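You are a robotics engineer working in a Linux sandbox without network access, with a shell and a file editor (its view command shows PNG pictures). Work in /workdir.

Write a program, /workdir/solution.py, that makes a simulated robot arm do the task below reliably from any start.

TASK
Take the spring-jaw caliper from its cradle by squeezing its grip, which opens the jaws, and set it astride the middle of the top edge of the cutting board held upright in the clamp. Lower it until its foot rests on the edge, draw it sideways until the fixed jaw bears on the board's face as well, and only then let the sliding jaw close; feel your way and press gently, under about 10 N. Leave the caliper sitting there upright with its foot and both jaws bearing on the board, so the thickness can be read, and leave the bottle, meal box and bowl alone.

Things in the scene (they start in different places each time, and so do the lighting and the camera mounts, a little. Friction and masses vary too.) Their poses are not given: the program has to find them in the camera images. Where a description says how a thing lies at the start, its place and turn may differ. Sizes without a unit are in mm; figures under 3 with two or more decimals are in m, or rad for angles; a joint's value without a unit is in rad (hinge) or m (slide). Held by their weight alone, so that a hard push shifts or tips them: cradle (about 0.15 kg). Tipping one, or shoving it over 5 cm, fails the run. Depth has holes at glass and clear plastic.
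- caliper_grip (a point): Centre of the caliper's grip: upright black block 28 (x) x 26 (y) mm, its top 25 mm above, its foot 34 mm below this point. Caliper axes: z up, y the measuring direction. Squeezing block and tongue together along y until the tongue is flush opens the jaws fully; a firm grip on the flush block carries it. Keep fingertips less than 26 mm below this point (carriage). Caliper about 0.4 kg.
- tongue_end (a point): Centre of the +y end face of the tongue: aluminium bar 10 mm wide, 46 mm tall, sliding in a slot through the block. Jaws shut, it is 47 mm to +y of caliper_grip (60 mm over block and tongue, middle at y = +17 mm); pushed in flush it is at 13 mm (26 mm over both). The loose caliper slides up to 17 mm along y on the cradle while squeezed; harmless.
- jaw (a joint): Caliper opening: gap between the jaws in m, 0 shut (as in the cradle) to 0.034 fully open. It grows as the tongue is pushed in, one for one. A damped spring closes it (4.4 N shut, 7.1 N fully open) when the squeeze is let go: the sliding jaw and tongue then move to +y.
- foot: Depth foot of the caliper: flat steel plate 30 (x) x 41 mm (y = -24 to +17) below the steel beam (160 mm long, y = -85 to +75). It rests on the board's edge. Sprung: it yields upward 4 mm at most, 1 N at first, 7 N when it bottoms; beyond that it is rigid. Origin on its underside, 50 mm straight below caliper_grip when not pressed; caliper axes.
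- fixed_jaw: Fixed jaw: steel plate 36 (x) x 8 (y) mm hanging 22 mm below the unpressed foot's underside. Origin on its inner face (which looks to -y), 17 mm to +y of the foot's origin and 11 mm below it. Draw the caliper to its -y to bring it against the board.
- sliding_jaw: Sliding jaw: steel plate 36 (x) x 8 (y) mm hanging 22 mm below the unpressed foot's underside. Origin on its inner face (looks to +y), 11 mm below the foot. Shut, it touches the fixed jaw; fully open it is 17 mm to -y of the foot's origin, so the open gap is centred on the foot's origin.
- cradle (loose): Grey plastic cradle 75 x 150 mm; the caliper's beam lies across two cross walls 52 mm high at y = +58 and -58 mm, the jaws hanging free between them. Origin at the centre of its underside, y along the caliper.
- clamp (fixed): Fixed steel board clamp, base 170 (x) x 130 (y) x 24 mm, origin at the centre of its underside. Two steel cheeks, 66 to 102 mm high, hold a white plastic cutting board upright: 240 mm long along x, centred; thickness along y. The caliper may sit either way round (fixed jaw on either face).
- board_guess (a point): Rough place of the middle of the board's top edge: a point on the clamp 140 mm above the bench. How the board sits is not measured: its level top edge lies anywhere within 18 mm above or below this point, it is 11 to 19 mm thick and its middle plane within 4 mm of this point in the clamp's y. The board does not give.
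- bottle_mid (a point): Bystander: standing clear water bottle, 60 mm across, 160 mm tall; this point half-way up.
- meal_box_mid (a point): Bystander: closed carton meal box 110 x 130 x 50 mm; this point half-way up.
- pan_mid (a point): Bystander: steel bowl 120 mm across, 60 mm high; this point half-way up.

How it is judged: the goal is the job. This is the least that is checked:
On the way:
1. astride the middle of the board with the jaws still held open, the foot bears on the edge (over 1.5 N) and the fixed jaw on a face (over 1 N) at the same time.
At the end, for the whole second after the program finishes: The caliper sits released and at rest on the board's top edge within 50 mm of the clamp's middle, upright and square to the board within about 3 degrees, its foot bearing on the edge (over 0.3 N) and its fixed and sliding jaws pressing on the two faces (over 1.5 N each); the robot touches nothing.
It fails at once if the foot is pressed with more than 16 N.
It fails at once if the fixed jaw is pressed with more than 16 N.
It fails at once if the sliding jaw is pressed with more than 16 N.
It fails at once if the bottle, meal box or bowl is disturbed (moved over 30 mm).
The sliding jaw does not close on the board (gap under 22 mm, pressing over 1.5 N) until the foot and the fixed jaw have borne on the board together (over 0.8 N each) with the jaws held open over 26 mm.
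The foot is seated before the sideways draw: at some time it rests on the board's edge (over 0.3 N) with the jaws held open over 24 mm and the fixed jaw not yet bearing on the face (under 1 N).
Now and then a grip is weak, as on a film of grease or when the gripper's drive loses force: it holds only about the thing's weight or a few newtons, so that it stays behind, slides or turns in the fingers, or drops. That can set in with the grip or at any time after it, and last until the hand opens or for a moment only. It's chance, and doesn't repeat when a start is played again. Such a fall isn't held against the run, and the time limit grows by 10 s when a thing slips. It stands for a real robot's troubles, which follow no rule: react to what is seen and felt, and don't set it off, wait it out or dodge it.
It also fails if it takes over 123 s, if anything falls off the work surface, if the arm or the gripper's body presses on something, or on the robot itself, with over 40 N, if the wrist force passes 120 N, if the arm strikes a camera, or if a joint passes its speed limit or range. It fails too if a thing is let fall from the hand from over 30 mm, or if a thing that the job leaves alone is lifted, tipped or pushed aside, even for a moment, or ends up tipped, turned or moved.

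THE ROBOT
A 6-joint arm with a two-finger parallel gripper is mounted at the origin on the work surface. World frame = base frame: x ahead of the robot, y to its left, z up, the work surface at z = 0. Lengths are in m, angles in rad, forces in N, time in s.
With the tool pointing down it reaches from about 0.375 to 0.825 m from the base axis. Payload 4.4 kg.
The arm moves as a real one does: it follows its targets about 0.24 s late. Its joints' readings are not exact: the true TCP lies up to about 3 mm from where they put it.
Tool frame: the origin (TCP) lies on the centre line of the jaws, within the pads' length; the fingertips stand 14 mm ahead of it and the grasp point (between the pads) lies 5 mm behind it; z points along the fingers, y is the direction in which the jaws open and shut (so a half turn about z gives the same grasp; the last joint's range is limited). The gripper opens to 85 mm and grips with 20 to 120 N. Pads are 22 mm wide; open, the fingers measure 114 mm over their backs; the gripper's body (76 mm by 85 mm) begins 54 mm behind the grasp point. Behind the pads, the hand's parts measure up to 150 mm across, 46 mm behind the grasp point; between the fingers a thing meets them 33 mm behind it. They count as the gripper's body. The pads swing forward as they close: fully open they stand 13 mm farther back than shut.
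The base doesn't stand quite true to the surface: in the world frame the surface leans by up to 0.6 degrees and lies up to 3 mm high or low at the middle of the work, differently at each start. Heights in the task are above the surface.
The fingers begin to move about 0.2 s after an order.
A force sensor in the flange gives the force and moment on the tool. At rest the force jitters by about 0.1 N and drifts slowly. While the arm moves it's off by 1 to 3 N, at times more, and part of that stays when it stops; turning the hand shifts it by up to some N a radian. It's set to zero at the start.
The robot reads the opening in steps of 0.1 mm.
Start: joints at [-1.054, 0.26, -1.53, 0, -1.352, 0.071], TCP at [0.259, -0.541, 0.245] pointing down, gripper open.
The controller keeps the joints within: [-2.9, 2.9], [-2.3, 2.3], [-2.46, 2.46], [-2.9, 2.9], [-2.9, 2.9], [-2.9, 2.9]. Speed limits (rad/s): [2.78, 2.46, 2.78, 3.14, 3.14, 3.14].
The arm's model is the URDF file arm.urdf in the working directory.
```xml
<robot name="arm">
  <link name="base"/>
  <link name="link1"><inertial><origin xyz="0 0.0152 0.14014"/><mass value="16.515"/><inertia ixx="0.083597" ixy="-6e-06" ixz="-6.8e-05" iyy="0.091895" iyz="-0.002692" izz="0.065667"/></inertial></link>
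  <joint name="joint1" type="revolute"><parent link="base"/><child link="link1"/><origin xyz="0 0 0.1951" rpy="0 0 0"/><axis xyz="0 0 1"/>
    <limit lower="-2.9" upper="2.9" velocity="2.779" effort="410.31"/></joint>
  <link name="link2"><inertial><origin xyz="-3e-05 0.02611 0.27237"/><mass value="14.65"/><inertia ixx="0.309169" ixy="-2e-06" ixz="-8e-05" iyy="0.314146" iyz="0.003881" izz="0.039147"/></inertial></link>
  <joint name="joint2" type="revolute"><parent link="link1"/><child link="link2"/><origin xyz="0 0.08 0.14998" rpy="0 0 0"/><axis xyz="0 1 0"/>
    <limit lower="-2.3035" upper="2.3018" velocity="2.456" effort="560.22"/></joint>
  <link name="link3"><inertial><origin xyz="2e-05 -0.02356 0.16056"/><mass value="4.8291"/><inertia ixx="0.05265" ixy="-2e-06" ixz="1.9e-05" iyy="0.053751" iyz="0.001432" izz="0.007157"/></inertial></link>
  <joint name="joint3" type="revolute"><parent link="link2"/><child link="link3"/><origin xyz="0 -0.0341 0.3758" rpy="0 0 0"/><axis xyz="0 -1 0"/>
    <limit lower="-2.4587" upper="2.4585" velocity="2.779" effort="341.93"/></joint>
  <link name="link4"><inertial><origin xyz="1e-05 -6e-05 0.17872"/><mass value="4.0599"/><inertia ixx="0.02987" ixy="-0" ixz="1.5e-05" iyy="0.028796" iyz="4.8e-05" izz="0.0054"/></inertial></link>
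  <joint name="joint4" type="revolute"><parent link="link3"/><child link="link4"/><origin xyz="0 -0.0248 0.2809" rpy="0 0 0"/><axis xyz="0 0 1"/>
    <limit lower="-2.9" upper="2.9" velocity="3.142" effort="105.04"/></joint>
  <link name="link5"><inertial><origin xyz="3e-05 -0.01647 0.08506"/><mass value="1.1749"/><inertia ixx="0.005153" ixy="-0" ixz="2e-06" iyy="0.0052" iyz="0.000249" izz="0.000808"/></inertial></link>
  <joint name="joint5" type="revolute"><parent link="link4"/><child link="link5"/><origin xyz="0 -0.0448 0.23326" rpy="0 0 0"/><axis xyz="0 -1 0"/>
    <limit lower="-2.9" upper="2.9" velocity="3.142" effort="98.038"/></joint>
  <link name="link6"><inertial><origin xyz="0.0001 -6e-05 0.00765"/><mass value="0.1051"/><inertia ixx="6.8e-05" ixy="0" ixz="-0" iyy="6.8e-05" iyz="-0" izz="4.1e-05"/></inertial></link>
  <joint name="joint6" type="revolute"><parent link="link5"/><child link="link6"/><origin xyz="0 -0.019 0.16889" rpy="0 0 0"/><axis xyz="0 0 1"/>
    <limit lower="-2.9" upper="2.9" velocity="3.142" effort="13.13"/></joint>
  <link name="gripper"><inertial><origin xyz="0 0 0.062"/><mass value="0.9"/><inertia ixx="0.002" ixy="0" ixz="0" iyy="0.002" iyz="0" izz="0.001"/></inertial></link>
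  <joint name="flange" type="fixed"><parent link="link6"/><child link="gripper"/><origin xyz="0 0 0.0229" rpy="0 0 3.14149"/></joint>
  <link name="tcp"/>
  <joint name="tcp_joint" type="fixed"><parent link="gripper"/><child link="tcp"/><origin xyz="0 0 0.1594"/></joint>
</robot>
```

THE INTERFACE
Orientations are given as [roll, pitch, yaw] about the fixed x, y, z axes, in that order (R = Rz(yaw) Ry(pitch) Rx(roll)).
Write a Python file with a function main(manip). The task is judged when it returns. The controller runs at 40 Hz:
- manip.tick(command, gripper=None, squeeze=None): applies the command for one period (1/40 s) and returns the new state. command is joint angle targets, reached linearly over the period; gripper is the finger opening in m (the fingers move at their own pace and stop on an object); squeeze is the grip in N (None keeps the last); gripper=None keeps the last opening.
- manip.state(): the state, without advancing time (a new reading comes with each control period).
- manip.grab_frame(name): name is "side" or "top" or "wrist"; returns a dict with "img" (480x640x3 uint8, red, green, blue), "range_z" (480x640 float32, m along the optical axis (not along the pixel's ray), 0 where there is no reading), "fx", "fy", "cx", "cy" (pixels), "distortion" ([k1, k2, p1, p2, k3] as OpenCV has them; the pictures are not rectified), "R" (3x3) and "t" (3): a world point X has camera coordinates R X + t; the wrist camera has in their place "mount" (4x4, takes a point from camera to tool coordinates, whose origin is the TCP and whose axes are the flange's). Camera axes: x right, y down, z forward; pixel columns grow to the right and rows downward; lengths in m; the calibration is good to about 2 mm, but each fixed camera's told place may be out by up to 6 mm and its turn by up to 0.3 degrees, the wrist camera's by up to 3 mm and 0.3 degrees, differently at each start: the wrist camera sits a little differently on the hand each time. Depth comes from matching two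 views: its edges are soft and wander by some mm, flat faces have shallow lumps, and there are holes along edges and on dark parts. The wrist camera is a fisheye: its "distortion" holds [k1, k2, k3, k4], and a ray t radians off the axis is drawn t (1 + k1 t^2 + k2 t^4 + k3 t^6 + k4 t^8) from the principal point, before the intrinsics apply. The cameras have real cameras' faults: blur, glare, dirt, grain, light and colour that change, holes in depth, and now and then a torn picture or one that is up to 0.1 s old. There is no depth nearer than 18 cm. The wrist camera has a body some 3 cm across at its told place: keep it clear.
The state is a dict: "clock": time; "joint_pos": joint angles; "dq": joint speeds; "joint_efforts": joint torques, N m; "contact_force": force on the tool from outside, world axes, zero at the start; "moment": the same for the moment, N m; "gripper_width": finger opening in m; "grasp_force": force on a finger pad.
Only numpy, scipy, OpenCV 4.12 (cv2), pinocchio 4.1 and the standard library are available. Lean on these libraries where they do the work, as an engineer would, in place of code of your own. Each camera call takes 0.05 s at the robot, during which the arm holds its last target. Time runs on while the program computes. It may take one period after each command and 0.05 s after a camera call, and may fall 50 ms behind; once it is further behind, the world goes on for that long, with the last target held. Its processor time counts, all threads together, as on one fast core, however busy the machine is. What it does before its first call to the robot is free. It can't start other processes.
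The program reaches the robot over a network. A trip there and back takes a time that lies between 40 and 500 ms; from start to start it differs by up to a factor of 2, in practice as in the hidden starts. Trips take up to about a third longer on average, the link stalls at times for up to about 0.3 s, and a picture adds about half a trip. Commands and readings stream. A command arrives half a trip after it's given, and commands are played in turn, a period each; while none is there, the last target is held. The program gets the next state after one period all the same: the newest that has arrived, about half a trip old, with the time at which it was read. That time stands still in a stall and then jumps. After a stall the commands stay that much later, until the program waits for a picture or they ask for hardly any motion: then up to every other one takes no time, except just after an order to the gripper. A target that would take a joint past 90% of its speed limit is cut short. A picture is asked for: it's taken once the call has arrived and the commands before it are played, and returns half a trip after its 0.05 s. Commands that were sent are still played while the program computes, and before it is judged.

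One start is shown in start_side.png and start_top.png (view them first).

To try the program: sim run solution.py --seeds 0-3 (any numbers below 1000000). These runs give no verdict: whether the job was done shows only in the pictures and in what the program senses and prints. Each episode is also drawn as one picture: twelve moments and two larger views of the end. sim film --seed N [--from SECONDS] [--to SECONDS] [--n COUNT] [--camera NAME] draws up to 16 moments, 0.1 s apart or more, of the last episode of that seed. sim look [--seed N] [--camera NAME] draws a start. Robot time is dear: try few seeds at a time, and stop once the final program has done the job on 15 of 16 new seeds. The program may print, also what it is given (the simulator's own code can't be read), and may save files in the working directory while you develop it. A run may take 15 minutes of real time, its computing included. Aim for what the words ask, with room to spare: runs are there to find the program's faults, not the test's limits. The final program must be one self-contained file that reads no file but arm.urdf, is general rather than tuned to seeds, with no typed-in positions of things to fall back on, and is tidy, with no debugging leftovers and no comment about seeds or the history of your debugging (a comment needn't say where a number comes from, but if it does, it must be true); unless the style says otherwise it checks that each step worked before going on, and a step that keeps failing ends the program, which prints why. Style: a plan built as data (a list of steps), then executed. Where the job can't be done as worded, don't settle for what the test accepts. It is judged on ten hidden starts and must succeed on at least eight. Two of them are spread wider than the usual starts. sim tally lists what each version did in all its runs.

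View /workdir/start_side.png

View /workdir/start_top.png

```bash
cd /workdir; ls -la; sim --help; sim run --help; sim look --help; sim film --help; nproc; python -c "import matplotlib; print('mpl')"
```

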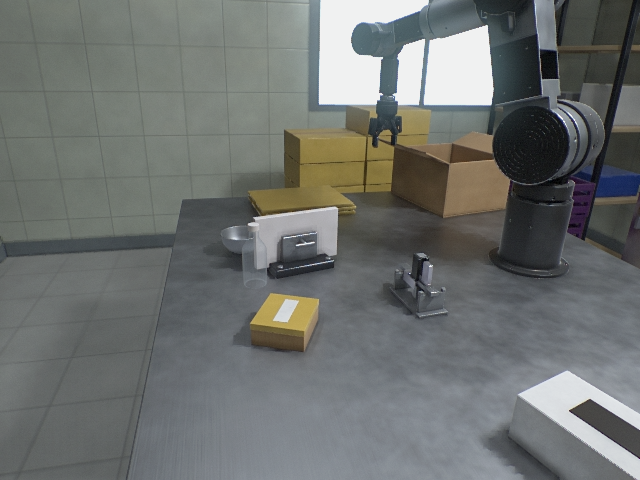

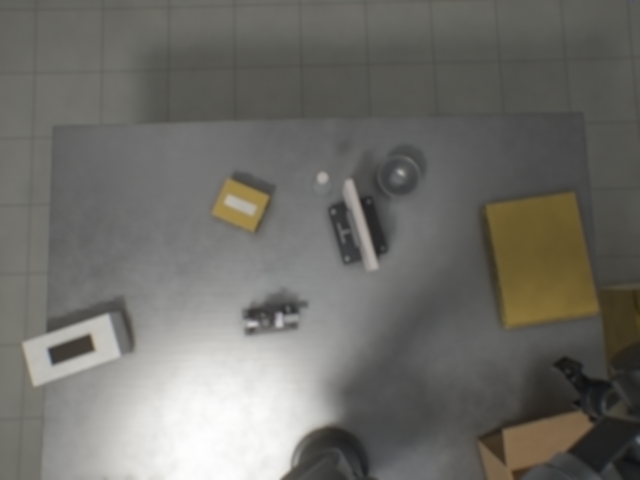

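```text
total 636
drwxr-xr-x  3 agent agent   4096 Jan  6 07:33 .
drwxr-xr-x 23 root  root    4096 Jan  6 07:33 ..
-rw-r--r--  1 agent agent   3039 Jan  1  1970 arm.urdf
drwxr-xr-x  2 agent agent   4096 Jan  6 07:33 pics
-rw-r--r--  1 agent agent 378670 Jan  1  1970 start_side.png
-rw-r--r--  1 agent agent 251674 Jan  1  1970 start_top.png
usage: sim [-h] {run,look,film,tally} ...

positional arguments:
  {run,look,film,tally}

options:
  -h, --help            show this help message and exit
usage: sim run [-h] [--seeds SEEDS] [--film] program

positional arguments:
  program

options:
  -h, --help     show this help message and exit
  --seeds SEEDS
  --film
usage: sim look [-h] [--seed SEED] [--camera CAMERA]

options:
  -h, --help       show this help message and exit
  --seed SEED
  --camera CAMERA
usage: sim film [-h] [--seed SEED] [--from START] [--to STOP] [--n N]
                [--camera CAMERA]

options:
  -h, --help       show this help message and exit
  --seed SEED
  --from START
  --to STOP
  --n N
  --camera CAMERA
4
Traceback (most recent call last):
  File "<string>", line 1, in <module>
    import matplotlib; print('mpl')
    ^^^^^^^^^^^^^^^^^
ModuleNotFoundError: No module named 'matplotlib'
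```

```bash
cd /workdir; for s in 1 2 3 4 5 6; do sim look --seed $s --camera top; done; sim look --seed 1 --camera wrist; sim look --seed 1; ls pics; cat arm.urdf | head -5
```

```text
picture: /workdir/pics/look_1.png
picture: /workdir/pics/look_2.png
picture: /workdir/pics/look_3.png
picture: /workdir/pics/look_4.png
picture: /workdir/pics/look_5.png
picture: /workdir/pics/look_6.png
picture: /workdir/pics/look_7.png
picture: /workdir/pics/look_8.png
look_1.png
look_2.png
look_3.png
look_4.png
look_5.png
look_6.png
look_7.png
look_8.png
<robot name="arm">
  <link name="base"/>
  <link name="link1"><inertial><origin xyz="0 0.0152 0.14014"/><mass value="16.515"/><inertia ixx="0.083597" ixy="-6e-06" ixz="-6.8e-05" iyy="0.091895" iyz="-0.002692" izz="0.065667"/></inertial></link>
  <joint name="joint1" type="revolute"><parent link="base"/><child link="link1"/><origin xyz="0 0 0.1951" rpy="0 0 0"/><axis xyz="0 0 1"/>
    <limit lower="-2.9" upper="2.9" velocity="2.779" effort="410.31"/></joint>
```

```bash
cd /workdir; python -c "
import cv2,numpy as np
im=[cv2.imread(f'pics/look_{i}.png') for i in range(1,9)]
print([i.shape for i in im])
im=[cv2.resize(i,(640,480)) for i in im]
cv2.imwrite('m.png',np.vstack([np.hstack(im[0:3]),np.hstack(im[3:6]),np.hstack(im[6:8]+[im[0]*0])]))"
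```

View /workdir/m.png

```text
[(480, 640, 3), (480, 640, 3), (480, 640, 3), (480, 640, 3), (480, 640, 3), (480, 640, 3), (480, 640, 3), (480, 640, 3)]
```

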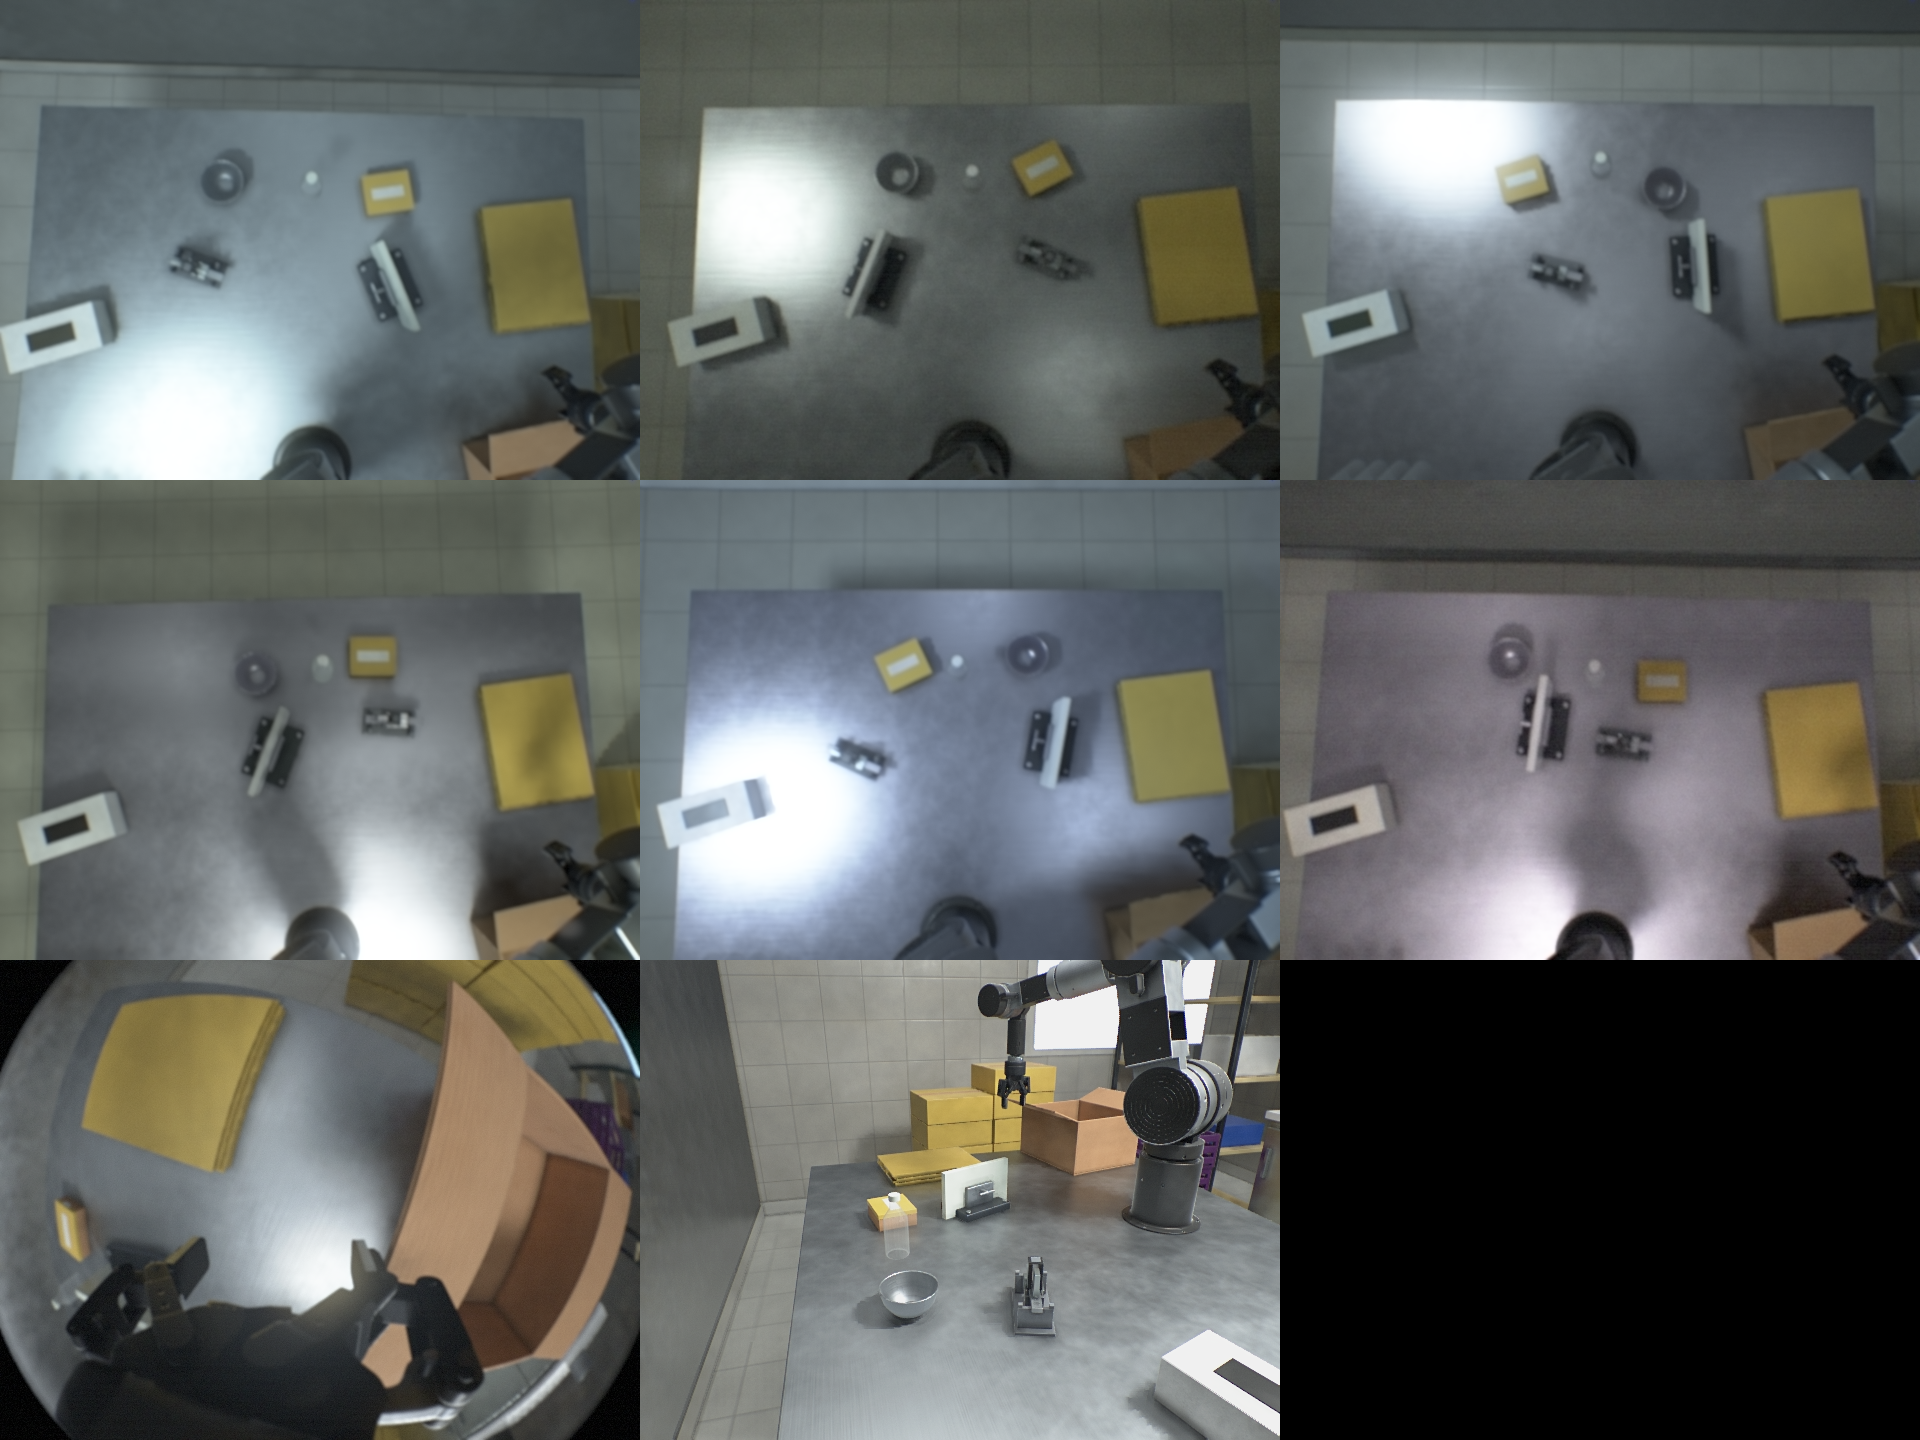

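```bash
cd /workdir; mkdir -p data; cat > grab.py <<'E'
import numpy as np, pickle, time, os
def main(manip):
    s=manip.state()
    fr={n:[manip.grab_frame(n) for _ in range(3)] for n in ("top","side")}
    fr['wrist']=[manip.grab_frame('wrist')]
    print(s, manip.state()['clock'])
    for n in fr: print(n,{k:v for k,v in fr[n][0].items() if k not in('img','range_z')})
    pickle.dump(fr,open(f'data/g_{time.time_ns()}.pkl','wb'))
E
sim run grab.py --seeds 0-2; ls -la data
```

```text
seed 0: ran (4.58 s)
  peaks (forces smoothed over 0.04 s; joint_speed as a share of its limit): {'wrist_N': 0.03, 'joint_speed': 0.0}
  printed:
    {'clock': 0.0, 'joint_pos': array([-1.05381975e+00,  2.60494220e-01, -1.53040582e+00,  8.62857946e-05,
           -1.35170080e+00,  7.12427356e-02]), 'dq': array([ 1.05096709e-03, -6.68429230e-04, -2.86597647e-03, -5.07652568e-04,
           -8.27962514e-04, -5.49185201e-05]), 'joint_efforts': array([-2.17365714e-01, -7.25200061e+01,  3.60071714e+01, -1.33637858e+00,
            4.73776469e-03,  6.20022630e-03]), 'contact_force': array([0., 0., 0.]), 'moment': array([-2.83423899e-05, -3.98786480e-04,  2.41230089e-04]), 'grasp_force': 0.0, 'gripper_width': 0.085436} 3.15
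    top {'fx': 439.7733333333333, 'fy': 439.7733333333333, 'cx': 319.5, 'cy': 239.5, 'distortion': array([-0.05,  0.06,  0.  ,  0.  ,  0.  ]), 'R': array([[ 0.01108941, -0.99991917, -0.00621917],
           [-0.99613313, -0.0105049 , -0.08722631],
           [ 0.08715393,  0.00716241, -0.99616911]]), 't': array([-0.00198251,  0.61333497,  1.21031518])}
    side {'fx': 462.02, 'fy': 462.15999999999997, 'cx': 323.15333333333336, 'cy': 241.62666666666667, 'distortion': array([ 5.900e-03, -4.444e-02, -1.500e-04, -7.000e-05,  3.001e-02]), 'R': array([[-0.97393751,  0.22680245, -0.00252395],
           [ 0.09166838,  0.38341619, -0.9190152 ],
           [-0.20746717, -0.89529474, -0.39421403]]), 't': array([0.59429999, 0.04147372, 1.32387915])}
    wrist {'fx': 255.42857142857144, 'fy': 256.2857142857143, 'cx': 319.5, 'cy': 239.5, 'distortion': array([-0.0314, -0.0143,  0.    ,  0.    ]), 'mount': array([[-2.56763090e-05, -9.66239554e-01, -2.57645344e-01,
             6.40421036e-02],
           [ 9.99999910e-01,  8.42852975e-05, -4.15750168e-04,
             2.30295535e-02],
           [ 4.23429972e-04, -2.57645331e-01,  9.66239465e-01,
            -1.28795637e-01],
           [ 0.00000000e+00,  0.00000000e+00,  0.00000000e+00,
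             1.00000000e+00]])}
seed 1: ran (4.87 s)
  peaks (forces smoothed over 0.04 s; joint_speed as a share of its limit): {'wrist_N': 0.03, 'joint_speed': 0.0}
  printed:
    {'clock': 0.0, 'joint_pos': array([-1.05379949e+00,  2.60519341e-01, -1.53044302e+00,  5.77081678e-05,
           -1.35169294e+00,  7.13132181e-02]), 'dq': array([-0.00027525,  0.00041688, -0.00196878,  0.00033568,  0.00291744,
            0.00200164]), 'joint_efforts': array([ 3.82755703e-01, -7.26448648e+01,  3.59998453e+01, -1.30067245e+00,
            1.77142339e-02,  1.44826368e-02]), 'contact_force': array([0., 0., 0.]), 'moment': array([0.00462216, 0.00308126, 0.00174168]), 'grasp_force': 0.0, 'gripper_width': 0.085436} 3.4167
    top {'fx': 439.7733333333333, 'fy': 439.7733333333333, 'cx': 319.5, 'cy': 239.5, 'distortion': array([-0.05,  0.06,  0.  ,  0.  ,  0.  ]), 'R': array([[ 0.01451137, -0.99956297,  0.02575452],
           [-0.99650563, -0.01657628, -0.08186431],
           [ 0.08225545, -0.02447656, -0.99631066]]), 't': array([-0.01523978,  0.61493427,  1.19274317])}
    side {'fx': 462.02, 'fy': 462.15999999999997, 'cx': 323.15333333333336, 'cy': 241.62666666666667, 'distortion': array([ 5.900e-03, -4.444e-02, -1.500e-04, -7.000e-05,  3.001e-02]), 'R': array([[-0.96605944,  0.25826451,  0.00534868],
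           [ 0.09159172,  0.36181982, -0.92773777],
           [-0.241537  , -0.89575993, -0.37319434]]), 't': array([0.57070389, 0.05227917, 1.34156939])}
    wrist {'fx': 255.42857142857144, 'fy': 256.2857142857143, 'cx': 319.5, 'cy': 239.5, 'distortion': array([-0.0314, -0.0143,  0.    ,  0.    ]), 'mount': array([[-2.56763090e-05, -9.66239554e-01, -2.57645344e-01,
             6.40420546e-02],
           [ 9.99999910e-01,  8.42852975e-05, -4.15750168e-04,
             2.30301108e-02],
           [ 4.23429972e-04, -2.57645331e-01,  9.66239465e-01,
            -1.28796395e-01],
           [ 0.00000000e+00,  0.00000000e+00,  0.00000000e+00,
             1.00000000e+00]])}
seed 2: ran (5.33 s)
  peaks (forces smoothed over 0.04 s; joint_speed as a share of its limit): {'wrist_N': 0.03, 'joint_speed': 0.0}
  printed:
    {'clock': 0.0, 'joint_pos': array([-1.05375572e+00,  2.60519327e-01, -1.53042602e+00,  8.41607704e-05,
           -1.35172230e+00,  7.13346503e-02]), 'dq': array([-0.00067588, -0.00089531,  0.00138781,  0.00052222,  0.00109599,
           -0.00164001]), 'joint_efforts': array([-3.55976639e-01, -7.25326015e+01,  3.60089971e+01, -1.34403960e+00,
            6.98783668e-03, -1.10950076e-02]), 'contact_force': array([0., 0., 0.]), 'moment': array([-7.09554318e-05,  6.71499165e-04,  5.06373123e-04]), 'grasp_force': 0.0, 'gripper_width': 0.085436} 3.8583
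    top {'fx': 439.7733333333333, 'fy': 439.7733333333333, 'cx': 319.5, 'cy': 239.5, 'distortion': array([-0.05,  0.06,  0.  ,  0.  ,  0.  ]), 'R': array([[ 2.42139149e-03, -9.99287376e-01, -3.76679718e-02],
           [-9.96355907e-01,  8.00677982e-04, -8.52893045e-02],
           [ 8.52586853e-02,  3.77372250e-02, -9.95643942e-01]]), 't': array([0.03167859, 0.60411375, 1.19122083])}
    side {'fx': 462.02, 'fy': 462.15999999999997, 'cx': 323.15333333333336, 'cy': 241.62666666666667, 'distortion': array([ 5.900e-03, -4.444e-02, -1.500e-04, -7.000e-05,  3.001e-02]), 'R': array([[-0.97365975,  0.22738638,  0.01679658],
           [ 0.07275918,  0.37967706, -0.92225345],
           [-0.21608515, -0.89673896, -0.38622072]]), 't': array([0.58122976, 0.06273309, 1.33608499])}
    wrist {'fx': 255.42857142857144, 'fy': 256.2857142857143, 'cx': 319.5, 'cy': 239.5, 'distortion': array([-0.0314, -0.0143,  0.    ,  0.    ]), 'mount': array([[-2.56763090e-05, -9.66239554e-01, -2.57645344e-01,
             6.40410417e-02],
           [ 9.99999910e-01,  8.42852975e-05, -4.15750168e-04,
             2.30345715e-02],
           [ 4.23429972e-04, -2.57645331e-01,  9.66239465e-01,
            -1.28799093e-01],
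           [ 0.00000000e+00,  0.00000000e+00,  0.00000000e+00,
             1.00000000e+00]])}
3 run
total 44120
drwxr-xr-x 2 agent agent     4096 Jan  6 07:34 .
drwxr-xr-x 4 agent agent     4096 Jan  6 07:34 ..
-rw-r--r-- 1 agent agent 15055721 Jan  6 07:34 g_1799220871181843212.pkl
-rw-r--r-- 1 agent agent 15055721 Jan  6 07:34 g_1799220871253964529.pkl
-rw-r--r-- 1 agent agent 15055721 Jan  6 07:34 g_1799220871629960210.pkl
```

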